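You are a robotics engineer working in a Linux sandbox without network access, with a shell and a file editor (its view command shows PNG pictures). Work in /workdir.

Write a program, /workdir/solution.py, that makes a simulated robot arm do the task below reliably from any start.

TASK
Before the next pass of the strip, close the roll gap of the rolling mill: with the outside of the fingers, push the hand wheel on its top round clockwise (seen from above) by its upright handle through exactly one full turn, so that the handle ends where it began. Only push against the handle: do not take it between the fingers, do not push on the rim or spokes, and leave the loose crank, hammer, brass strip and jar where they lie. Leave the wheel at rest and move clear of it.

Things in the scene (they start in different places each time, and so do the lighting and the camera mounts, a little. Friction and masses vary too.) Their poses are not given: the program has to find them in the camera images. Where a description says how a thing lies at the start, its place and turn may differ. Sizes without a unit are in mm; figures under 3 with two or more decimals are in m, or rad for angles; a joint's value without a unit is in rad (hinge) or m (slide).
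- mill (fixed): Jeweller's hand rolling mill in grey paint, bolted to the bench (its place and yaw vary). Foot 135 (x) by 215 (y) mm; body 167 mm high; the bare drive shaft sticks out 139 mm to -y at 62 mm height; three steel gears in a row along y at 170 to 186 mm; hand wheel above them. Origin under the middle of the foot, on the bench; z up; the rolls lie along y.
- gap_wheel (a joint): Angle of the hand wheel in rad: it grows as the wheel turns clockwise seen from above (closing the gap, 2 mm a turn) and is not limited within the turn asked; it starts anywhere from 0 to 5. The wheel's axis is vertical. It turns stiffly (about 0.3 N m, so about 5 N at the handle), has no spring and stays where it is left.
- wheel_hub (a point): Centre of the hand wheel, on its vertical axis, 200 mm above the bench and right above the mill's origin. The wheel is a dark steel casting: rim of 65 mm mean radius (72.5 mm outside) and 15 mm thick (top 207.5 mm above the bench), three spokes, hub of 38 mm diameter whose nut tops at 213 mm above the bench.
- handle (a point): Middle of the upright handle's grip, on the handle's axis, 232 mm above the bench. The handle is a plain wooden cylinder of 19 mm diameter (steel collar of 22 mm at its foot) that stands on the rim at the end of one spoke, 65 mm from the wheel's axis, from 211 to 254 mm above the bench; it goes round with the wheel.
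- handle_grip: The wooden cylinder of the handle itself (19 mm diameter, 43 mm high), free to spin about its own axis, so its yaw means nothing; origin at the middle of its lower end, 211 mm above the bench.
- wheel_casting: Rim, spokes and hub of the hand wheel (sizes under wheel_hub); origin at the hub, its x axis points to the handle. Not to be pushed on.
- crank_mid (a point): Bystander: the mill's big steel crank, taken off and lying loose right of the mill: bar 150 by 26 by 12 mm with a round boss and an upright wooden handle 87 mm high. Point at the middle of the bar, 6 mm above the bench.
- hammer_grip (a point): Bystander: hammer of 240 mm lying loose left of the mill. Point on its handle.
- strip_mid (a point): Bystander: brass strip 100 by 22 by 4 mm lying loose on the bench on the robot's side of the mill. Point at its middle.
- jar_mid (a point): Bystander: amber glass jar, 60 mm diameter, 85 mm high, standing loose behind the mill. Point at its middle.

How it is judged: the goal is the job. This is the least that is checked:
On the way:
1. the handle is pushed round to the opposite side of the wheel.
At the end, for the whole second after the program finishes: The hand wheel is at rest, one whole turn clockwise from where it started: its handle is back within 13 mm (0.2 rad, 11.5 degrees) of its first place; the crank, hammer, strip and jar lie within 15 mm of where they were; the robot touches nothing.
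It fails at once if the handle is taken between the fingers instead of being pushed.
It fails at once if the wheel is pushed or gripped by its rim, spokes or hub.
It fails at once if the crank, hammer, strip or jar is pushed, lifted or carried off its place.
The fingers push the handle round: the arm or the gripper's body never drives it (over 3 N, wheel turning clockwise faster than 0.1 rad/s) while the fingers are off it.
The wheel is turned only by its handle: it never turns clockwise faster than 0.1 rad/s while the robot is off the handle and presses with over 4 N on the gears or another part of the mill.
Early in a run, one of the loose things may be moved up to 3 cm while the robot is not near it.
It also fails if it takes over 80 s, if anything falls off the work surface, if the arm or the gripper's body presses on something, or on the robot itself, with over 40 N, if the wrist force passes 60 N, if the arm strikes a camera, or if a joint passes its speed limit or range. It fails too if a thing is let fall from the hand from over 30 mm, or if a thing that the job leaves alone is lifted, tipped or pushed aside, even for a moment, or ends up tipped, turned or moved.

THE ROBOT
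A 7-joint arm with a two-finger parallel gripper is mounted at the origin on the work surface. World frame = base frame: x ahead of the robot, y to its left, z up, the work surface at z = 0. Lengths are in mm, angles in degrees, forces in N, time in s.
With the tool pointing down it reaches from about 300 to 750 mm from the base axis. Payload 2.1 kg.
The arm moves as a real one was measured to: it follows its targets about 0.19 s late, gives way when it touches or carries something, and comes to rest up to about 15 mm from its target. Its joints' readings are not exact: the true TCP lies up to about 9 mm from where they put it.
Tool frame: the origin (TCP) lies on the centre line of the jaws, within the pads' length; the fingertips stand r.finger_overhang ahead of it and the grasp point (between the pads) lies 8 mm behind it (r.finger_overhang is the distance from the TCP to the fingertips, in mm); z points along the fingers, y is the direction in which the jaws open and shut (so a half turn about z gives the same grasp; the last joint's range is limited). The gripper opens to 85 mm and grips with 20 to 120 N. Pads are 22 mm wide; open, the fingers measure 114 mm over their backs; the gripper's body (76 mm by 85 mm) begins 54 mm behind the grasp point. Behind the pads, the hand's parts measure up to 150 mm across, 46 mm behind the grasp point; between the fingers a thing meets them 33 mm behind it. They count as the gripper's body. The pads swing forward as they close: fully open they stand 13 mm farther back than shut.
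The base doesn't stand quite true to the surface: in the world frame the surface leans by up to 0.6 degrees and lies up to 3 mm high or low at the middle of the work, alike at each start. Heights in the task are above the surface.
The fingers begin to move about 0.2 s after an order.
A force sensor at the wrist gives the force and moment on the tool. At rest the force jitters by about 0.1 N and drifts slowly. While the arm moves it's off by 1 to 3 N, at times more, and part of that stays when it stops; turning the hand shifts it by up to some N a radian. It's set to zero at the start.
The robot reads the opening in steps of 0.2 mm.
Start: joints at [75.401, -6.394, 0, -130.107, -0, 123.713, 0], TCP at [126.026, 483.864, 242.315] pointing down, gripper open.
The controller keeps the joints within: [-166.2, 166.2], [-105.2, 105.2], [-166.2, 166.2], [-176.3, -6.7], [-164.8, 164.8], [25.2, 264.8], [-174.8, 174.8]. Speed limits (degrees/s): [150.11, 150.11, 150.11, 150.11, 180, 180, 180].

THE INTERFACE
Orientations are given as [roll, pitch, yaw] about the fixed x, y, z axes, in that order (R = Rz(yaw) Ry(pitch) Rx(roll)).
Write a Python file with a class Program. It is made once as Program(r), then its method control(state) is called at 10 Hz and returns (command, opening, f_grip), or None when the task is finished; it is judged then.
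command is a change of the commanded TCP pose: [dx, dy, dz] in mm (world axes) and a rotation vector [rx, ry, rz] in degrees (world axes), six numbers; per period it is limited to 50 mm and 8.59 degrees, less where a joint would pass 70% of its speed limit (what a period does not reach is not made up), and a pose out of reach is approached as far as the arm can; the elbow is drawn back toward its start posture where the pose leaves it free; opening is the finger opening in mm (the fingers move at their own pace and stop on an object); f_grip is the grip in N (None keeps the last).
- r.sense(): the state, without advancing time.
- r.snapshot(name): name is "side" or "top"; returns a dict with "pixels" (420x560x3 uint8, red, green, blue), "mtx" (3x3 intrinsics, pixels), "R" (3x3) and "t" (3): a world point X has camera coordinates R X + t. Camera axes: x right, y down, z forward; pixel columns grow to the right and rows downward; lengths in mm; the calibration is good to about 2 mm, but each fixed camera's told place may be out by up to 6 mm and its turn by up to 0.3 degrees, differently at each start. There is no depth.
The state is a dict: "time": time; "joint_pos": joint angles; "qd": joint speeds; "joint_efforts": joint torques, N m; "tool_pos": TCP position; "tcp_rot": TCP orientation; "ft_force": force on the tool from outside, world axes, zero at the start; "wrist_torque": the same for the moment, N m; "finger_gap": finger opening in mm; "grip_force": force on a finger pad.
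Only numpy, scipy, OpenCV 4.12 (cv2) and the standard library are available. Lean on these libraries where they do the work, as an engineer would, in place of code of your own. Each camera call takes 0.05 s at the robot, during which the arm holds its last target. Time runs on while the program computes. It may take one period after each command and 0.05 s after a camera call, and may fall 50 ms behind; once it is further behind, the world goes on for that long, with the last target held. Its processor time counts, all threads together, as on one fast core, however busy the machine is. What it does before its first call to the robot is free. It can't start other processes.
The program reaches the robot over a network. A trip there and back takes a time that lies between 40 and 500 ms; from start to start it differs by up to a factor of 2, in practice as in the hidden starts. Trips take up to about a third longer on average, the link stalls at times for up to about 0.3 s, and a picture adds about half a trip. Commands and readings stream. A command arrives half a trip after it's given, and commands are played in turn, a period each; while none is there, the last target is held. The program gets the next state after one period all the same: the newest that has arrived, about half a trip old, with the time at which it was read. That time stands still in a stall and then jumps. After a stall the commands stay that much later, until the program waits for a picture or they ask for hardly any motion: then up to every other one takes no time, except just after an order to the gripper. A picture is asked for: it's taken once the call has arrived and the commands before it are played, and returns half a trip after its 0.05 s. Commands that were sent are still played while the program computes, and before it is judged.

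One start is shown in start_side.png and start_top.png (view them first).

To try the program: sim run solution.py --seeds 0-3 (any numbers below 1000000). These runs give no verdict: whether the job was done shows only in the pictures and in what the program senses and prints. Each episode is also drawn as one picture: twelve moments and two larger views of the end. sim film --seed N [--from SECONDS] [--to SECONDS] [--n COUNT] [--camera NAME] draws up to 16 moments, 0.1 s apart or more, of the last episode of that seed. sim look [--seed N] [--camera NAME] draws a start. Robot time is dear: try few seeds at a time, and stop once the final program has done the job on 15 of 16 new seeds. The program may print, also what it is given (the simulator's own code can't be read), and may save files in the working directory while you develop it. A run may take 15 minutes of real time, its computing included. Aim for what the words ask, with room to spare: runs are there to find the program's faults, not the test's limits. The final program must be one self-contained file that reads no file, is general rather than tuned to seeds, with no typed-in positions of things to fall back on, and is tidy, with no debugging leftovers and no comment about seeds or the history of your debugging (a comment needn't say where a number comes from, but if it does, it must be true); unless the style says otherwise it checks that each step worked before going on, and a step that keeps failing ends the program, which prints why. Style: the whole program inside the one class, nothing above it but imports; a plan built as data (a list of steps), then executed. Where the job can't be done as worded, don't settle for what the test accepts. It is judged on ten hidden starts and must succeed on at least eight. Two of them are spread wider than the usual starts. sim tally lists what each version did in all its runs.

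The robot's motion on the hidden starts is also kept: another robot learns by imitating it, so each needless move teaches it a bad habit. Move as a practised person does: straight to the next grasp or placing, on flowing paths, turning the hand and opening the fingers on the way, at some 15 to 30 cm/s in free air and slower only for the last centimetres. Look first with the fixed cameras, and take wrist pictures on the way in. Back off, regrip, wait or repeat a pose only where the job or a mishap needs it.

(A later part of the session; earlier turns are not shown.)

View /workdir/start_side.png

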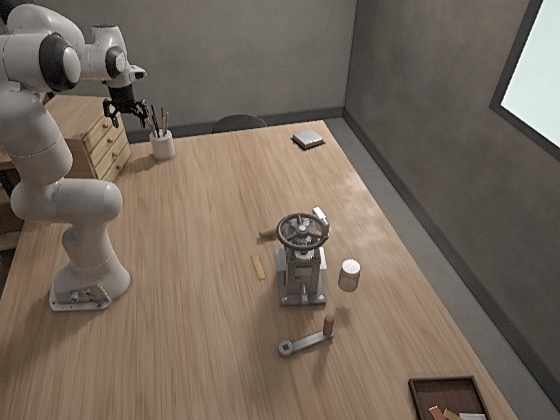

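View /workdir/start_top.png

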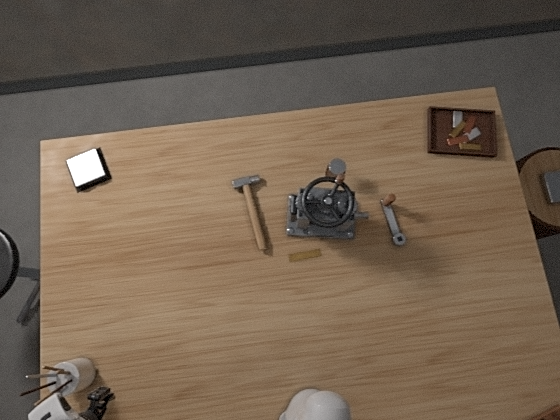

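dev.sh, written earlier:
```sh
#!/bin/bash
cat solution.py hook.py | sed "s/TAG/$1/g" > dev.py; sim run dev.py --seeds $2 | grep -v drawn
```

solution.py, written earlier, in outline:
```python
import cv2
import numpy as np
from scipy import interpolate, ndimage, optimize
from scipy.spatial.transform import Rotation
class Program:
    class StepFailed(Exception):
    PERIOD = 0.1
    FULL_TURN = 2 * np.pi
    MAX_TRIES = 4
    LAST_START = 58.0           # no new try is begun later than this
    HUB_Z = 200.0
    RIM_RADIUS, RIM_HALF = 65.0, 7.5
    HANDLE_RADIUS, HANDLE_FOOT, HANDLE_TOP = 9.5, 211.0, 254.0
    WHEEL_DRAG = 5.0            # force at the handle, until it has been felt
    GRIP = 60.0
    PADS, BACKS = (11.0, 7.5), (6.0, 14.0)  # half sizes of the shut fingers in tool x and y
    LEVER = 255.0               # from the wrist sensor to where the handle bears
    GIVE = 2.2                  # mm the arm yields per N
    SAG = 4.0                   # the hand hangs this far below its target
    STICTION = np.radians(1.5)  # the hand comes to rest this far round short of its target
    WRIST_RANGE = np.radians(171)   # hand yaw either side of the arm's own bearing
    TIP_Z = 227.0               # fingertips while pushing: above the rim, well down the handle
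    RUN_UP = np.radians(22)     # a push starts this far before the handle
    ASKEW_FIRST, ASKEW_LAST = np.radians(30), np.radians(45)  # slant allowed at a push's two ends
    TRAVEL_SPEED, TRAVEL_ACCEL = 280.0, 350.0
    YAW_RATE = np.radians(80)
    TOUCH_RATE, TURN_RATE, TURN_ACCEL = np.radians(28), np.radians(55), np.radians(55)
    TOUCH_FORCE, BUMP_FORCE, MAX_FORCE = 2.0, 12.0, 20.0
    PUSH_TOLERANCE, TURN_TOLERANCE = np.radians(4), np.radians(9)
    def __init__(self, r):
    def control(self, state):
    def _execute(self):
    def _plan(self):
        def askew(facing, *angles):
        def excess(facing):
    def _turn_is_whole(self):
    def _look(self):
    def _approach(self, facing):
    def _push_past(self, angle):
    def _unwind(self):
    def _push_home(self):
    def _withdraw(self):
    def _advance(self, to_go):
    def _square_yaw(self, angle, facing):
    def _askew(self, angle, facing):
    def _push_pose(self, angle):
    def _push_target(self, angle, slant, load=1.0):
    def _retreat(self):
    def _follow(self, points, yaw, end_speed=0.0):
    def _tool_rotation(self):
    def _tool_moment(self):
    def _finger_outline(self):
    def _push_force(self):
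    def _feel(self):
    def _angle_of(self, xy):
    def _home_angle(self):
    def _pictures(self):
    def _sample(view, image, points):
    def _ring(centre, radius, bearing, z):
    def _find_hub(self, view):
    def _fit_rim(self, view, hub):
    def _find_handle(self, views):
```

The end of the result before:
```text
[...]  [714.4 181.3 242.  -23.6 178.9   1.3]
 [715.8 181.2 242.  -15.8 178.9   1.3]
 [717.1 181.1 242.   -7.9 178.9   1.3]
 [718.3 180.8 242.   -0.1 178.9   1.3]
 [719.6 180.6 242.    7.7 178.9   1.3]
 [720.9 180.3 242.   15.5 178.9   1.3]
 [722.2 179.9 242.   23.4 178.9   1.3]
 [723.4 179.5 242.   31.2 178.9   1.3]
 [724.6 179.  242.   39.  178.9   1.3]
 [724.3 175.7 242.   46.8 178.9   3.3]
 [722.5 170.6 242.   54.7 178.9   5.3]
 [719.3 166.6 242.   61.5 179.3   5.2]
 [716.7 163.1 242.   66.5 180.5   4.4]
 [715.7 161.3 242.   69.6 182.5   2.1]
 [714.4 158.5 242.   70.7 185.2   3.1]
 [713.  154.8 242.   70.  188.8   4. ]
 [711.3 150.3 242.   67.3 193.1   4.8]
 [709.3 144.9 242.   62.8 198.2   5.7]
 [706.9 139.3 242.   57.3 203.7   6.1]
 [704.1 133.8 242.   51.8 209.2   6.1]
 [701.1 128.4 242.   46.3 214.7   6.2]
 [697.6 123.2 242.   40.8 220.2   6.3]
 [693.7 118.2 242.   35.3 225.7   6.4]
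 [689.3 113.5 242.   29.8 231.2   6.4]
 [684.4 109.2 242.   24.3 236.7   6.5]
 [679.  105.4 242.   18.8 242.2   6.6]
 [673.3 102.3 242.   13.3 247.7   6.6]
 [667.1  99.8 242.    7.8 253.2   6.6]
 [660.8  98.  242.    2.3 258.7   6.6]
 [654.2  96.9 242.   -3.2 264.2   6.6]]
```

```bash
cd /workdir; ./dev.sh c 0-8; python3 an.py runs/c
```

View /workdir/m.png

```text
seed 0: ran (18.72 s)
  peaks (forces smoothed over 0.04 s; joint_speed as a share of its limit): {'wrist_N': 7.92, 'joint_speed': 0.43}
  printed:
    hub [ 611. -116.] steps 5 bearing 123 facing 0 askew 0..0
    push end felt 356.6 t 14.7 hub shift [-4.  -3.7] drag 5.2
    done: the wheel has turned 356 degrees clockwise
seed 1: ran (18.55 s)
  peaks (forces smoothed over 0.04 s; joint_speed as a share of its limit): {'wrist_N': 7.9, 'joint_speed': 0.44}
  printed:
    hub [522.  57.] steps 5 bearing 308 facing -180 askew 0..0
    push end felt 356.1 t 14.4 hub shift [-1.7 -3.9] drag 5.0
    done: the wheel has turned 358 degrees clockwise
seed 2: ran (18.07 s)
  peaks (forces smoothed over 0.04 s; joint_speed as a share of its limit): {'wrist_N': 5.99, 'joint_speed': 0.44}
  printed:
    hub [511.  38.] steps 5 bearing 176 facing 0 askew 0..0
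    push end felt 356.9 t 13.9 hub shift [-5.6 -6.3] drag 5.6
    done: the wheel has turned 359 degrees clockwise
seed 3: ran (19.15 s)
  peaks (forces smoothed over 0.04 s; joint_speed as a share of its limit): {'wrist_N': 7.95, 'joint_speed': 0.44}
  printed:
    hub [635. -62.] steps 5 bearing 342 facing -180 askew 0..0
    push end felt 356.1 t 14.9 hub shift [-5.3 -1.1] drag 4.8
    done: the wheel has turned 361 degrees clockwise
seed 4: ran (18.95 s)
  peaks (forces smoothed over 0.04 s; joint_speed as a share of its limit): {'wrist_N': 6.66, 'joint_speed': 0.44}
  printed:
    hub [602.   1.] steps 5 bearing 164 facing 0 askew 0..0
    push end felt 358.0 t 14.6 hub shift [ 4.2 -3. ] drag 5.6
    done: the wheel has turned 364 degrees clockwise
seed 5: ran (19.01 s)
  peaks (forces smoothed over 0.04 s; joint_speed as a share of its limit): {'wrist_N': 8.63, 'joint_speed': 0.43}
  printed:
    hub [639. 187.] steps 5 bearing 332 facing -180 askew 0..0
    push end felt 357.8 t 14.8 hub shift [-4.1 -6.3] drag 4.7
    done: the wheel has turned 357 degrees clockwise
seed 6: ran (25.41 s)
  peaks (forces smoothed over 0.04 s; joint_speed as a share of its limit): {'wrist_N': 24.56, 'joint_speed': 0.44}
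  printed:
    hub [639. -30.] steps 5 bearing 53 facing 180 askew 0..0
    push failed: the push takes too much force
    push end felt 16.4 t 6.8 hub shift [-7.3 -7.2] drag 5.6
    hub [632. -38.] steps 5 bearing 53 facing 180 askew 0..0
    push end felt 357.4 t 21.4 hub shift [ 0.  -3.7] drag 4.7
    done: the wheel has turned 364 degrees clockwise
seed 7: ran (16.33 s)
  peaks (forces smoothed over 0.04 s; joint_speed as a share of its limit): {'wrist_N': 5.5, 'joint_speed': 0.67}
  printed:
    hub [467. 123.] steps 3 bearing 265 facing 0 askew 0..21
    push end felt 356.4 t 11.9 hub shift [ 2.3 -2.9] drag 5.0
    done: the wheel has turned 362 degrees clockwise
seed 8: ran (16.03 s)
  peaks (forces smoothed over 0.04 s; joint_speed as a share of its limit): {'wrist_N': 8.1, 'joint_speed': 0.46}
  printed:
    hub [439.  67.] steps 3 bearing 112 facing 180 askew -15..3
    push end felt 356.8 t 11.8 hub shift [2.1 5.1] drag 5.3
    done: the wheel has turned 363 degrees clockwise
9 run
```

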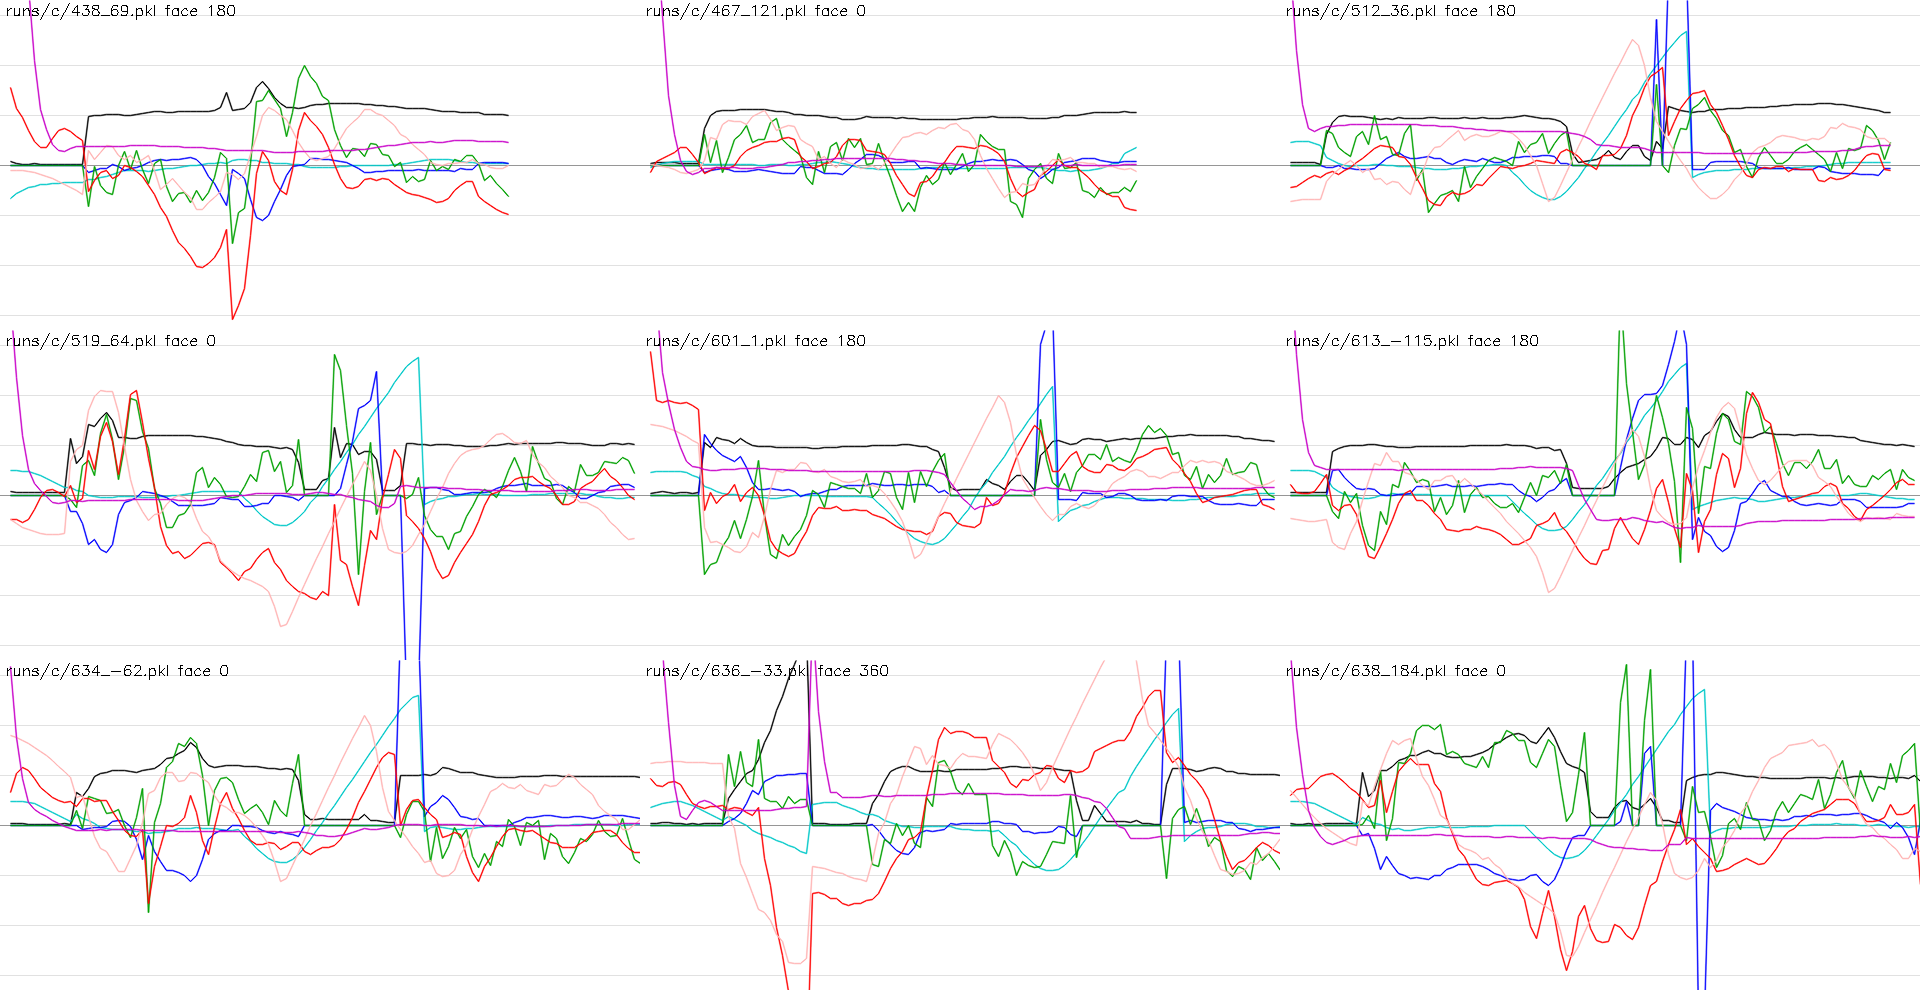

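```bash
cd /workdir; cat > det.py <<'E'
import pickle,numpy as np,sys
from solution import Program as P
from scipy.spatial.transform import Rotation as Ro
np.set_printoptions(precision=1,suppress=True,linewidth=200)
log,pics,hs=pickle.load(open(sys.argv[1],'rb')); c=(hs['top']+hs['side'])/2+eval(sys.argv[4])
for l in log:
    st=l['st']
    if l['ph']!='push' or not float(sys.argv[2])<st['time']<float(sys.argv[3]): continue
    R=Ro.from_euler('xyz',st['tcp_rot'],degrees=True).as_matrix(); M=1000*R.T@st['wrist_torque']-l['tare']; s=np.cos(l['facing'])
    push=np.array([-M[1],M[0]])/255;F=np.linalg.norm(push);n=push/F; off=M[2]/F
    hub=s*R[:2,:2].T@(c-st['tool_pos'][:2]); y=hub[1]-np.sqrt(65**2-(20-hub[0])**2)
    print('%.2f F %.1f n %4.0f off %5.1f | y if x=20: %5.1f  gam %4.0f cy if cx=11: %5.1f'%(st['time'],F,np.degrees(np.arctan2(s*n[1],s*n[0])),off,y,np.degrees(np.arcsin((20-hub[0])/65)),(off+11*s*n[1])/(s*n[0])),'Ftool',-s*R.T@st['ft_force'],'grip %.1f gap %.2f'%(st['grip_force'],st['finger_gap']),'dhub',l['hub']-c)
E
python3 det.py runs/c/638_184.pkl 4.5 8.5 '[0,-5.5]'; echo; python3 det.py runs/c/636_-33.pkl 4 7 '[0,-3.7]'; echo;  python3 det.py runs/c/438_69.pkl 6 9 '[2,5]'; sim film --seed 5 --from 5.0 --to 7.5 --n 6 --camera side
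```

```text
4.52 F 0.0 n  -24 off -148.6 | y if x=20:  -0.1  gam    3 cy if cx=11: -168.2 Ftool [ 0.1 -0.5 -0.1] grip 0.0 gap 0.00 dhub [0.  5.5]
4.62 F 0.1 n   44 off -42.7 | y if x=20:   0.9  gam    4 cy if cx=11: -48.8 Ftool [0.6 0.4 0.3] grip 0.0 gap 0.00 dhub [0.  5.5]
4.72 F 0.1 n   46 off -21.4 | y if x=20:   1.3  gam    4 cy if cx=11: -19.4 Ftool [ 0.4 -0.2 -0.3] grip 0.0 gap 0.00 dhub [0.  5.5]
4.82 F 0.1 n   16 off -62.1 | y if x=20:   1.1  gam    3 cy if cx=11: -61.4 Ftool [ 0.3 -0.3  1.2] grip 0.0 gap 0.00 dhub [0.  5.5]
4.92 F 0.1 n    6 off  50.1 | y if x=20:   0.7  gam    3 cy if cx=11:  51.5 Ftool [ 0.5 -0.2  0.9] grip 0.0 gap 0.00 dhub [0.  5.5]
5.02 F 0.2 n   -2 off  25.7 | y if x=20:   0.1  gam    3 cy if cx=11:  25.4 Ftool [ 0.6 -0.2  0.7] grip 0.0 gap 0.00 dhub [0.  5.5]
5.12 F 0.2 n    6 off  38.2 | y if x=20:  -0.4  gam    3 cy if cx=11:  39.6 Ftool [ 0.9  0.3 -0.1] grip 0.0 gap 0.00 dhub [0.  5.5]
5.22 F 0.2 n   -1 off -12.9 | y if x=20:  -0.8  gam    3 cy if cx=11: -13.0 Ftool [-0.1  0.6 -0.3] grip 0.0 gap 0.00 dhub [0.  5.5]
5.32 F 5.2 n   -9 off   0.0 | y if x=20:  -1.1  gam    2 cy if cx=11:  -1.8 Ftool [ 4.5 -0.1  0.9] grip 2.6 gap -0.00 dhub [3.3 3.1]
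5.42 F 2.9 n   -8 off   1.0 | y if x=20:  -2.4  gam   -0 cy if cx=11:  -0.5 Ftool [3.  0.1 0. ] grip 1.3 gap -0.00 dhub [3.  3.2]
5.52 F 3.5 n  -22 off  -0.3 | y if x=20:  -4.4  gam   -3 cy if cx=11:  -4.7 Ftool [ 3.1 -1.4 -0.1] grip 1.6 gap -0.00 dhub [3.6 2.8]
5.61 F 5.4 n  -40 off   5.5 | y if x=20:  -6.4  gam   -4 cy if cx=11:  -2.2 Ftool [ 4.4 -3.1  0.8] grip 2.6 gap -0.00 dhub [4.2 2.2]
5.72 F 5.5 n  -29 off  -1.5 | y if x=20:  -7.6  gam   -6 cy if cx=11:  -7.8 Ftool [ 5.5 -2.9 -0.5] grip 2.7 gap -0.00 dhub [4.6 1.5]
5.81 F 5.9 n  -36 off   0.6 | y if x=20:  -7.4  gam   -7 cy if cx=11:  -7.3 Ftool [ 4.6 -3.2 -0.9] grip 2.8 gap -0.00 dhub [4.9 0.6]
5.92 F 6.4 n  -43 off   6.3 | y if x=20:  -7.2  gam   -7 cy if cx=11:  -1.7 Ftool [ 4.2 -4.5 -0.5] grip 3.0 gap -0.00 dhub [4.8 0.6]
6.01 F 6.6 n  -46 off   6.2 | y if x=20:  -7.1  gam   -7 cy if cx=11:  -2.4 Ftool [ 4.3 -3.7  0.6] grip 3.1 gap -0.00 dhub [ 4.5 -0.2]
6.11 F 7.0 n  -48 off   7.1 | y if x=20:  -7.1  gam   -8 cy if cx=11:  -1.6 Ftool [ 5.3 -5.3  1.5] grip 3.3 gap -0.00 dhub [ 4. -1.]
6.22 F 7.0 n  -47 off   9.4 | y if x=20:  -7.2  gam   -8 cy if cx=11:   2.0 Ftool [ 4.  -5.3  0.8] grip 3.3 gap -0.00 dhub [4.9 0.2]
6.31 F 7.2 n  -48 off  10.0 | y if x=20:  -7.4  gam   -8 cy if cx=11:   2.7 Ftool [ 3.8 -5.7  1.8] grip 3.4 gap -0.00 dhub [5.6 1.1]
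6.42 F 7.4 n  -49 off  10.0 | y if x=20:  -7.5  gam   -8 cy if cx=11:   2.5 Ftool [ 5.4 -5.   1.7] grip 3.5 gap -0.00 dhub [5.6 1.1]
6.52 F 7.1 n  -46 off   9.5 | y if x=20:  -7.9  gam   -8 cy if cx=11:   2.4 Ftool [ 5.4 -4.1  2.4] grip 3.4 gap -0.00 dhub [5.9 1.4]
6.60 F 7.2 n  -45 off  10.1 | y if x=20:  -8.4  gam   -8 cy if cx=11:   3.2 Ftool [ 5.1 -5.2  2. ] grip 3.4 gap -0.00 dhub [6.4 1.9]
6.72 F 6.9 n  -40 off   7.0 | y if x=20:  -9.1  gam   -8 cy if cx=11:  -0.1 Ftool [ 4.7 -4.   0.1] grip 3.3 gap -0.00 dhub [6.2 1.7]
6.82 F 6.8 n  -38 off   7.4 | y if x=20:  -9.6  gam   -8 cy if cx=11:   0.8 Ftool [ 5.2 -3.7  2.1] grip 3.2 gap -0.00 dhub [6.4 1.9]
6.92 F 6.7 n  -35 off   7.1 | y if x=20: -10.2  gam   -8 cy if cx=11:   0.9 Ftool [ 5.4 -3.4  2.3] grip 3.0 gap -0.00 dhub [6.8 2.2]
7.01 F 6.8 n  -36 off   6.2 | y if x=20: -10.8  gam   -7 cy if cx=11:  -0.3 Ftool [ 6.2 -3.9  1.8] grip 2.9 gap -0.00 dhub [6.8 2.1]
7.12 F 6.9 n  -36 off   5.9 | y if x=20: -11.5  gam   -7 cy if cx=11:  -0.6 Ftool [ 5.2 -2.3  1.8] grip 2.8 gap -0.00 dhub [6.7 2.1]
7.22 F 7.0 n  -36 off   5.7 | y if x=20: -12.2  gam   -6 cy if cx=11:  -0.9 Ftool [ 5.8 -3.4  1.4] grip 2.8 gap -0.00 dhub [6.6 2. ]
7.32 F 7.2 n  -38 off   6.8 | y if x=20: -12.9  gam   -5 cy if cx=11:   0.1 Ftool [ 5.4 -4.   1.3] grip 2.9 gap -0.00 dhub [6.7 2.1]
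7.40 F 7.5 n  -40 off   5.7 | y if x=20: -13.5  gam   -4 cy if cx=11:  -1.7 Ftool [ 7.4 -3.1  1.4] grip 3.1 gap -0.00 dhub [6.3 1.9]
7.52 F 8.0 n  -43 off   8.3 | y if x=20: -14.3  gam   -4 cy if cx=11:   1.0 Ftool [ 5.5 -5.1  1.7] grip 3.4 gap -0.00 dhub [6.4 2. ]
7.60 F 8.4 n  -46 off   8.2 | y if x=20: -14.8  gam   -3 cy if cx=11:   0.5 Ftool [ 6.1 -5.1  2.4] grip 3.6 gap -0.00 dhub [6.3 1.9]
7.72 F 8.8 n  -48 off   9.5 | y if x=20: -15.6  gam   -2 cy if cx=11:   1.9 Ftool [ 6.2 -6.4  2.2] grip 3.9 gap -0.00 dhub [6.5 2. ]
7.82 F 9.0 n  -49 off   9.2 | y if x=20: -16.3  gam   -2 cy if cx=11:   1.3 Ftool [ 6.1 -5.6  2.6] grip 4.0 gap -0.00 dhub [6.5 2. ]
7.90 F 9.1 n  -50 off   8.5 | y if x=20: -16.8  gam   -1 cy if cx=11:   0.1 Ftool [ 6.1 -7.8  2.1] grip 4.0 gap -0.00 dhub [6.4 2. ]
8.02 F 9.0 n  -49 off   8.5 | y if x=20: -17.5  gam   -0 cy if cx=11:   0.2 Ftool [ 5.2 -7.3  2.1] grip 4.0 gap -0.00 dhub [6.5 1.9]
8.11 F 8.3 n  -45 off   6.3 | y if x=20: -18.2  gam    0 cy if cx=11:  -2.3 Ftool [ 6.8 -6.3  1.5] grip 3.7 gap -0.00 dhub [6.5 1.9]
8.21 F 8.1 n  -44 off   5.7 | y if x=20: -18.7  gam    1 cy if cx=11:  -2.7 Ftool [ 6.  -5.2  1. ] grip 3.7 gap -0.00 dhub [6.5 1.9]
8.32 F 9.0 n  -51 off   7.2 | y if x=20: -19.0  gam    2 cy if cx=11:  -2.1 Ftool [ 5.9 -6.7  0.1] grip 4.0 gap -0.00 dhub [6.5 1.9]
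8.42 F 9.8 n  -54 off   8.5 | y if x=20: -19.0  gam    3 cy if cx=11:  -0.7 Ftool [ 5.7 -7.6  1.8] grip 4.4 gap -0.00 dhub [6.5 1.9]

4.12 F 0.1 n  132 off  24.9 | y if x=20:  -2.7  gam  -17 cy if cx=11: -49.5 Ftool [ 0.8 -1.2  0.9] grip 0.0 gap 0.00 dhub [0.  3.7]
4.22 F 0.2 n  119 off  65.3 | y if x=20:  -1.6  gam  -12 cy if cx=11: -155.3 Ftool [0.6 0.1 0.1] grip 0.0 gap 0.00 dhub [0.  3.7]
4.32 F 0.2 n   93 off  21.6 | y if x=20:  -0.1  gam   -8 cy if cx=11: -632.8 Ftool [ 0.8 -0.1 -0.2] grip 0.0 gap 0.00 dhub [0.  3.7]
4.41 F 0.2 n  115 off  40.8 | y if x=20:   1.1  gam   -5 cy if cx=11: -119.5 Ftool [1.1 0.2 0.4] grip 0.0 gap 0.00 dhub [0.  3.7]
4.52 F 0.2 n  108 off  24.9 | y if x=20:   2.1  gam   -3 cy if cx=11: -117.0 Ftool [ 0.9 -1.   0.2] grip 0.0 gap 0.00 dhub [0.  3.7]
4.62 F 0.2 n  100 off  42.1 | y if x=20:   2.3  gam   -1 cy if cx=11: -295.8 Ftool [ 0.8 -0.3  0.1] grip 0.0 gap 0.00 dhub [0.  3.7]
4.72 F 0.1 n  104 off -69.5 | y if x=20:   1.6  gam    0 cy if cx=11: 247.3 Ftool [ 1.  -0.3 -0.2] grip 0.0 gap 0.00 dhub [0.  3.7]
4.82 F 0.1 n  103 off -37.5 | y if x=20:   1.1  gam    1 cy if cx=11: 120.7 Ftool [ 0.3 -0.2 -0.3] grip 0.0 gap 0.00 dhub [0.  3.7]
4.92 F 0.1 n   90 off  41.9 | y if x=20:   1.1  gam    2 cy if cx=11: 8679.9 Ftool [0.3 0.1 0.1] grip 0.0 gap 0.00 dhub [0.  3.7]
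5.02 F 0.2 n   81 off   5.8 | y if x=20:   1.3  gam    3 cy if cx=11: 107.0 Ftool [ 0.5  0.3 -0.5] grip 0.0 gap 0.00 dhub [0.  3.7]
5.12 F 0.1 n   65 off  51.7 | y if x=20:   1.6  gam    4 cy if cx=11: 147.2 Ftool [-0.5 -0.4  0.3] grip 0.0 gap 0.00 dhub [0.  3.7]
5.21 F 0.2 n   74 off  10.5 | y if x=20:   1.9  gam    4 cy if cx=11:  77.2 Ftool [ 0.8 -0.7  0.2] grip 0.0 gap 0.00 dhub [0.  3.7]
5.32 F 0.1 n   46 off  29.4 | y if x=20:   2.1  gam    5 cy if cx=11:  53.8 Ftool [ 0.2 -0.3  0.4] grip 0.0 gap 0.00 dhub [0.  3.7]
5.42 F 2.7 n    3 off   7.1 | y if x=20:   2.4  gam    4 cy if cx=11:   7.6 Ftool [ 2.5 -0.7  1.1] grip 1.2 gap 0.00 dhub [-2.5  1. ]
5.51 F 3.5 n    6 off   3.9 | y if x=20:   2.9  gam    2 cy if cx=11:   5.0 Ftool [ 3.4 -0.1 -1. ] grip 1.7 gap -0.00 dhub [-3.1  0.4]
5.60 F 4.4 n   10 off   7.4 | y if x=20:   3.7  gam   -0 cy if cx=11:   9.5 Ftool [ 4.7 -0.2 -0.7] grip 2.1 gap -0.00 dhub [-4.7 -1.3]
5.71 F 5.2 n   19 off   4.2 | y if x=20:   5.1  gam   -3 cy if cx=11:   8.3 Ftool [ 5.4  1.1 -0.3] grip 2.5 gap -0.00 dhub [-5.2 -1.9]
5.80 F 5.4 n   31 off   3.8 | y if x=20:   6.8  gam   -4 cy if cx=11:  11.1 Ftool [ 5.6  1.6 -0.1] grip 2.6 gap -0.00 dhub [-5.7 -2.6]
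5.91 F 6.5 n   28 off   8.5 | y if x=20:   8.7  gam   -5 cy if cx=11:  15.4 Ftool [ 6.4  2.8 -1.1] grip 3.0 gap -0.00 dhub [-6.  -3.2]
6.01 F 8.3 n   39 off   2.7 | y if x=20:   8.3  gam   -6 cy if cx=11:  12.3 Ftool [ 7.   4.5 -0.2] grip 3.8 gap -0.00 dhub [-6.1 -3.3]
6.09 F 9.5 n   42 off   2.4 | y if x=20:   8.1  gam   -7 cy if cx=11:  13.0 Ftool [ 7.4  4.6 -1. ] grip 4.3 gap -0.00 dhub [-6.5 -3.3]
6.22 F 11.5 n   44 off   2.3 | y if x=20:   7.8  gam  -10 cy if cx=11:  14.0 Ftool [ 9.1  6.9 -0. ] grip 5.3 gap -0.00 dhub [-7.3 -3.2]
6.31 F 12.9 n   45 off   1.6 | y if x=20:   7.7  gam  -12 cy if cx=11:  13.2 Ftool [9.4 8.2 1.3] grip 6.1 gap -0.00 dhub [-7.5 -3. ]
6.42 F 14.6 n   46 off   2.8 | y if x=20:   7.6  gam  -13 cy if cx=11:  15.4 Ftool [11.1 10.3  1.6] grip 7.0 gap -0.00 dhub [-8.7 -2.3]
6.51 F 16.0 n   46 off   2.2 | y if x=20:   7.6  gam  -15 cy if cx=11:  14.4 Ftool [12.  10.9  3.5] grip 7.6 gap -0.00 dhub [-8.3 -2.6]
6.61 F 17.6 n   46 off   2.6 | y if x=20:   7.7  gam  -16 cy if cx=11:  15.0 Ftool [11.3 11.5  3.9] grip 8.4 gap -0.00 dhub [-7.9 -3. ]
6.69 F 19.2 n   46 off   2.5 | y if x=20:   7.7  gam  -18 cy if cx=11:  15.0 Ftool [13.7 13.6  3.8] grip 9.2 gap -0.00 dhub [-7.3 -3.5]

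6.03 F 5.3 n    4 off  -2.1 | y if x=20:  -4.5  gam   -7 cy if cx=11:  -1.4 Ftool [ 4.1  0.2 -0.6] grip 2.7 gap 0.00 dhub [-5.2 -2.2]
6.13 F 5.3 n    5 off  -3.7 | y if x=20:  -5.5  gam   -6 cy if cx=11:  -2.8 Ftool [ 4.6  0.5 -0.6] grip 2.7 gap 0.00 dhub [-4.9 -2.1]
6.24 F 5.3 n    5 off  -2.8 | y if x=20:  -6.4  gam   -5 cy if cx=11:  -1.8 Ftool [ 5.5  0.8 -1. ] grip 2.6 gap 0.00 dhub [-5.3 -2.2]
6.34 F 5.3 n    5 off  -2.8 | y if x=20:  -6.9  gam   -4 cy if cx=11:  -1.7 Ftool [ 4.7  2.8 -0.4] grip 2.6 gap 0.00 dhub [-5.6 -2.2]
6.43 F 5.4 n    6 off  -3.7 | y if x=20:  -7.4  gam   -3 cy if cx=11:  -2.5 Ftool [ 4.8  0.5 -0.6] grip 2.6 gap 0.00 dhub [-5.7 -2.3]
6.53 F 5.4 n    5 off  -2.6 | y if x=20:  -8.5  gam   -2 cy if cx=11:  -1.6 Ftool [4.5 0.3 0.3] grip 2.6 gap 0.00 dhub [-6.2 -2.3]
6.62 F 5.3 n   -0 off  -3.5 | y if x=20:  -9.6  gam   -1 cy if cx=11:  -3.6 Ftool [ 6.1  1.9 -0.4] grip 2.6 gap 0.00 dhub [-6.1 -2.3]
6.74 F 5.4 n  -10 off  -2.8 | y if x=20: -10.9  gam    0 cy if cx=11:  -4.8 Ftool [ 5.5  0.2 -0.6] grip 2.6 gap -0.00 dhub [-5.6 -2.3]
6.83 F 5.5 n  -17 off  -1.3 | y if x=20: -11.6  gam    1 cy if cx=11:  -4.7 Ftool [ 4.9 -1.6 -0.5] grip 2.7 gap -0.00 dhub [-5.2 -2.3]
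6.92 F 5.8 n  -27 off   1.2 | y if x=20: -12.5  gam    3 cy if cx=11:  -4.1 Ftool [ 5.4 -2.4 -1.5] grip 2.9 gap -0.00 dhub [-4.8 -2.4]
7.04 F 7.2 n  -36 off   0.6 | y if x=20: -14.1  gam    5 cy if cx=11:  -7.3 Ftool [ 6.2 -4.  -0.8] grip 3.4 gap -0.00 dhub [-3.9 -2.6]
7.12 F 5.5 n   -4 off  -7.9 | y if x=20: -14.5  gam    5 cy if cx=11:  -8.7 Ftool [ 6.4 -0.   1.2] grip 2.7 gap -0.00 dhub [-4.  -2.5]
7.22 F 5.5 n   -8 off  -4.8 | y if x=20: -13.7  gam    6 cy if cx=11:  -6.3 Ftool [ 5.7 -1.5  1.3] grip 2.7 gap -0.00 dhub [-4.3 -2.4]
7.33 F 5.7 n  -12 off  -4.3 | y if x=20: -12.9  gam    7 cy if cx=11:  -6.8 Ftool [ 5.  -0.2  2.2] grip 2.8 gap -0.00 dhub [-4.3 -2.4]
7.43 F 6.3 n  -31 off   0.2 | y if x=20: -12.0  gam    8 cy if cx=11:  -6.4 Ftool [ 4.8 -4.3  1.7] grip 3.0 gap -0.00 dhub [-3.9 -2.6]
7.53 F 7.7 n  -47 off   6.4 | y if x=20: -11.2  gam    8 cy if cx=11:  -2.4 Ftool [ 5.  -5.1 -1.9] grip 3.7 gap -0.00 dhub [-3.4 -3. ]
7.61 F 8.4 n  -50 off   6.4 | y if x=20: -10.7  gam    7 cy if cx=11:  -3.1 Ftool [ 6. -7. -1.] grip 4.1 gap -0.00 dhub [-2.9 -3.4]
7.72 F 7.7 n  -45 off   7.5 | y if x=20:  -9.7  gam    6 cy if cx=11:  -0.4 Ftool [ 5.7 -6.7 -0.7] grip 3.7 gap -0.00 dhub [-2.8 -3.5]
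7.83 F 6.8 n  -33 off   6.5 | y if x=20:  -8.0  gam    5 cy if cx=11:   0.7 Ftool [ 5.4 -4.6 -1.6] grip 3.2 gap -0.00 dhub [-3.  -3.2]
7.93 F 6.1 n  -22 off   5.6 | y if x=20:  -6.0  gam    5 cy if cx=11:   1.6 Ftool [ 4.7 -2.4  0.4] grip 2.8 gap -0.00 dhub [-3.2 -2.9]
8.02 F 5.7 n   -9 off   2.9 | y if x=20:  -3.3  gam    4 cy if cx=11:   1.2 Ftool [ 5.9 -2.4  0.1] grip 2.5 gap -0.00 dhub [-3.3 -2.7]
8.12 F 5.7 n   -2 off   5.3 | y if x=20:   0.8  gam    4 cy if cx=11:   5.0 Ftool [ 5.1 -2.3 -0. ] grip 2.5 gap -0.00 dhub [-3.4 -2.3]
8.23 F 5.7 n   -0 off   8.6 | y if x=20:   4.8  gam    3 cy if cx=11:   8.5 Ftool [ 3.7 -1.  -0.1] grip 2.5 gap -0.00 dhub [-3.5 -1.9]
8.33 F 5.7 n    0 off  10.0 | y if x=20:   6.7  gam    2 cy if cx=11:  10.0 Ftool [ 6.  -0.4  0.1] grip 2.5 gap 0.00 dhub [-3.6 -1.6]
8.43 F 5.9 n    6 off   8.8 | y if x=20:   6.9  gam    2 cy if cx=11:  10.0 Ftool [ 5.5 -0.9  1.6] grip 2.5 gap 0.00 dhub [-3.6 -1.2]
8.53 F 6.0 n    6 off   8.2 | y if x=20:   6.4  gam    1 cy if cx=11:   9.4 Ftool [ 4.5 -1.   1.6] grip 2.6 gap 0.00 dhub [-3.7 -0.7]
8.62 F 6.1 n    5 off   6.9 | y if x=20:   5.4  gam    0 cy if cx=11:   7.9 Ftool [ 4.9 -1.   0.1] grip 2.6 gap 0.00 dhub [-3.6 -0.4]
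8.72 F 6.1 n    5 off   6.4 | y if x=20:   4.0  gam    1 cy if cx=11:   7.4 Ftool [ 5.3 -1.1  1.9] grip 2.6 gap 0.00 dhub [-3.6  0.1]
8.83 F 6.2 n    4 off   3.6 | y if x=20:   2.2  gam    1 cy if cx=11:   4.5 Ftool [ 4.5 -0.5  3.4] grip 2.6 gap 0.00 dhub [-3.5  0.4]
8.93 F 6.2 n    4 off   1.9 | y if x=20:   0.7  gam    1 cy if cx=11:   2.6 Ftool [ 5.8 -0.6  3.4] grip 2.6 gap 0.00 dhub [-3.4  0.7]
picture: /workdir/pics/part_1_5.png
```

```bash
cd /workdir; cat > tilt.py <<'E'
import pickle,glob,numpy as np,sys,cv2,collections
from solution import Program as P
from scipy import optimize
from scipy.spatial.transform import Rotation as Ro
np.set_printoptions(precision=1,suppress=True,linewidth=200)
S=collections.defaultdict(list)
def add(key,st,tare):
    R=Ro.from_euler('xyz',st['tcp_rot'],degrees=True).as_matrix(); M=1000*R.T@st['wrist_torque']-tare
    push=np.array([-M[1],M[0]])/255;F=np.linalg.norm(push)
    if F>3.5:
        n=push/F; S[key].append([np.degrees(np.arctan2(n[1],n[0])),M[2]/F,*(R[:2,:2]@[-n[1],n[0]]),F])
for f in sorted(glob.glob('runs/*/*.pkl')):
    log,pics,hs=pickle.load(open(f,'rb'))
    for l in log:
        if l['ph']=='push': add(tuple((hs['top']/4).round().astype(int)*4),l['st'],l['tare'])
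for f in sorted(glob.glob('data/e[23]_*')):
    log,pics,(c,th,hs)=pickle.load(open(f,'rb')); Rs=lambda st:Ro.from_euler('xyz',st['tcp_rot'],degrees=True).as_matrix()
    M0=1000*np.mean([Rs(st).T@st['wrist_torque'] for st,p,y,ph in log if ph.startswith('tare')],0)
    for st,p,y,ph in log:
        if ph in('push','z243','z231'): add(tuple((hs['top']/4).round().astype(int)*4),st,M0)
def res(d,A,g=(11,7.5,6,14)):
    n=(A[:,0]+90)%180-90; s=np.sign(n); a=np.radians(abs(n)); off=s*(A[:,1]-A[:,2:4]@d); n=abs(n)
    pad=g[1]*np.cos(a)-g[0]*np.sin(a); rib=g[3]*np.cos(a)-g[2]*np.sin(a)
    lo=np.where(n<9,-g[1],np.where(n<62,pad,rib)); hi=np.where(n>81,g[2],rib); lo=np.where(n>81,-g[2],lo)
    return off-np.clip(off,lo,hi)
T=[]
for k,A in S.items():
    A=np.array(A); f=optimize.least_squares(lambda d:np.r_[res(d,A),.1*d],[0.,0],loss='soft_l1')
    print([int(x) for x in k],len(A),'d',f.x,'rms0 %.1f rms %.1f'%(res(np.zeros(2),A).std(),res(f.x,A).std()))
    im=np.full((320,640,3),255,'u1')
    for g in range(-15,16,5): cv2.line(im,(0,160-g*10),(640,160-g*10),(220,220,220))
    for a in A:
        n=(a[0]+90)%180-90; cv2.circle(im,(int(320+3.5*n),int(160-10*a[1])),1,(180,180,255),-1); cv2.circle(im,(int(320+3.5*n),int(160-10*(a[1]-a[2:4]@f.x))),2,(0,0,0),-1)
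    T.append(im)
while len(T)%3:T.append(0*im)
cv2.imwrite('m.png',np.vstack([np.hstack(T[i:i+3]) for i in range(0,len(T),3)]))
E
python3 tilt.py
```

View /workdir/m.png

```text
[512, 36] 284 d [-2.4  1.8] rms0 1.0 rms 0.8
[520, 64] 183 d [0.6 8. ] rms0 2.1 rms 1.6
[600, 0] 311 d [-1.   2.9] rms0 1.8 rms 1.4
[612, -116] 240 d [-1.1  3.1] rms0 2.4 rms 2.4
[636, -64] 268 d [-1.5  4.4] rms0 1.8 rms 1.3
[640, 184] 217 d [-6.1  6.5] rms0 4.4 rms 2.7
[440, 68] 71 d [-6.6  3.1] rms0 1.8 rms 0.3
[468, 120] 73 d [-3.9  3.5] rms0 1.1 rms 0.2
[636, -32] 81 d [-3.   3.9] rms0 0.6 rms 0.0
```

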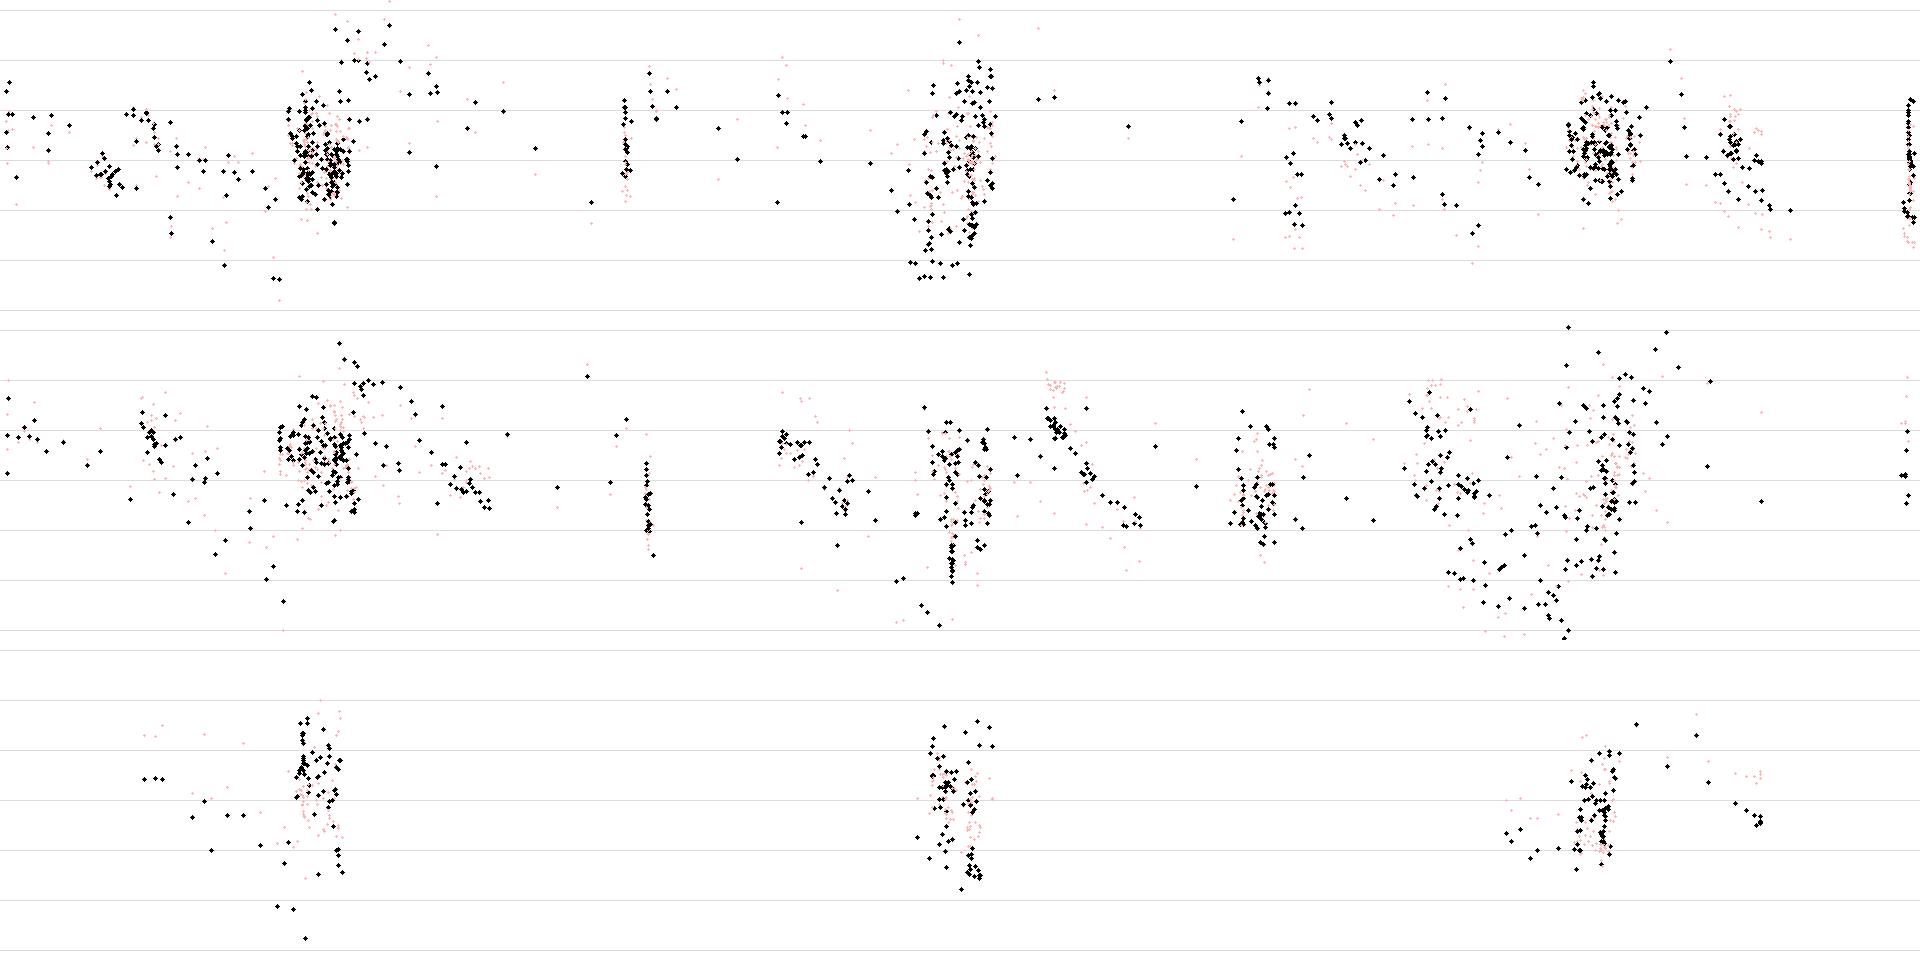

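```bash
cd /workdir; cat > tilt2.py <<'E'
import pickle,glob,numpy as np,sys,cv2,collections
from scipy import optimize
from scipy.spatial.transform import Rotation as Ro
np.set_printoptions(precision=2,suppress=True,linewidth=200)
S=[];keys={}
def add(hs,st,tare):
    key=keys.setdefault(tuple(int(v) for v in (hs['top']/4).round()*4),len(keys))
    R=Ro.from_euler('xyz',st['tcp_rot'],degrees=True).as_matrix(); M=1000*R.T@st['wrist_torque']-tare
    push=np.array([-M[1],M[0]])/255;F=np.linalg.norm(push)
    if F>3.5:
        n=push/F; ac=np.array([-n[1],n[0]]); w=R[:2,:2]@ac; az=np.arctan2(*st['tool_pos'][1::-1]); w=np.array([[np.cos(az),np.sin(az)],[-np.sin(az),np.cos(az)]])@w
        S.append([np.degrees(np.arctan2(n[1],n[0])),M[2]/F,*w,*ac,push[1]*ac[1],F,key])
for f in sorted(glob.glob('runs/*/*.pkl')):
    log,pics,hs=pickle.load(open(f,'rb'))
    for l in log:
        if l['ph']=='push': add(hs,l['st'],l['tare'])
for f in sorted(glob.glob('data/e[23]_*')):
    log,pics,(c,th,hs)=pickle.load(open(f,'rb')); Rs=lambda st:Ro.from_euler('xyz',st['tcp_rot'],degrees=True).as_matrix()
    M0=1000*np.mean([Rs(st).T@st['wrist_torque'] for st,p,y,ph in log if ph.startswith('tare')],0)
    for st,p,y,ph in log:
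        if ph in('push','z243','z231'): add(hs,st,M0)
A=np.array(S)
def corr(p,A): return A[:,1]-A[:,2:4]@p[:2]-A[:,4:6]@p[2:4]+p[4]*A[:,6]
def res(p,A,g=(11,7.5,6,14)):
    n=(A[:,0]+90)%180-90; s=np.sign(n); a=np.radians(abs(n)); off=s*corr(p,A); n=abs(n)
    pad=g[1]*np.cos(a)-g[0]*np.sin(a); rib=g[3]*np.cos(a)-g[2]*np.sin(a)
    lo=np.where(n<9,-g[1],np.where(n<62,pad,rib)); hi=np.where(n>81,g[2],rib); lo=np.where(n>81,-g[2],lo)
    return off-np.clip(off,lo,hi)
for mask in([0,0,0,0,0],[1,1,0,0,0],[0,0,1,1,0],[0,0,0,0,1],[1,1,0,0,1],[1,1,1,1,1]):
    m=np.array(mask); f=optimize.least_squares(lambda p:res(p*m,A),np.zeros(5),loss='soft_l1'); print(f.x*m,round(f.cost))
p=f.x
for k,j in keys.items():
    B=A[A[:,-1]==j]; g=optimize.least_squares(lambda d:np.r_[res(np.r_[d,p[2:]],B),.1*(d-p[:2])],p[:2],loss='soft_l1'); print(k,g.x,round(g.cost),round(optimize.least_squares(lambda d:res(p,B),[0.],loss='soft_l1').cost))
im=np.full((700,1500,3),255,'u1')
for g in range(-15,16,5): cv2.line(im,(0,350-g*20),(1500,350-g*20),(220,220,220))
for g in range(-90,91,15): cv2.line(im,(750+g*8,0),(750+g*8,700),(220,220,220) if g%45 else (150,150,150))
rng=np.random.default_rng(1);cols=rng.integers(0,220,(99,3)).tolist()
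for a,o in zip(A,corr(p,A)): cv2.circle(im,(int(750+8*((a[0]+90)%180-90)),int(350-20*o)),3,cols[int(a[-1])],-1 if a[-2]<7 else 1)
cv2.imwrite('m.png',im)
E
python3 tilt2.py
```

View /workdir/m.png

```text
[0. 0. 0. 0. 0.] 1286
[-2.05  3.9   0.    0.    0.  ] 824
[ 0.    0.    0.58 -3.97  0.  ] 985
[0.   0.   0.   0.   0.64] 1168
[-1.28  4.13  0.    0.    0.75] 667
[-0.82  4.32 -0.28 -2.38  0.51] 549
(512, 36) [0.41 3.65] 31 39
(520, 64) [1.14 6.01] 59 67
(600, 0) [-0.27  4.76] 46 49
(612, -116) [0.36 2.58] 90 106
(636, -64) [-1.08  3.5 ] 53 55
(640, 184) [-4.61  6.54] 155 218
(440, 68) [-2.97  5.83] 0 6
(468, 120) [-3.05  1.77] 3 4
(636, -32) [-0.4   0.71] 0 4
```

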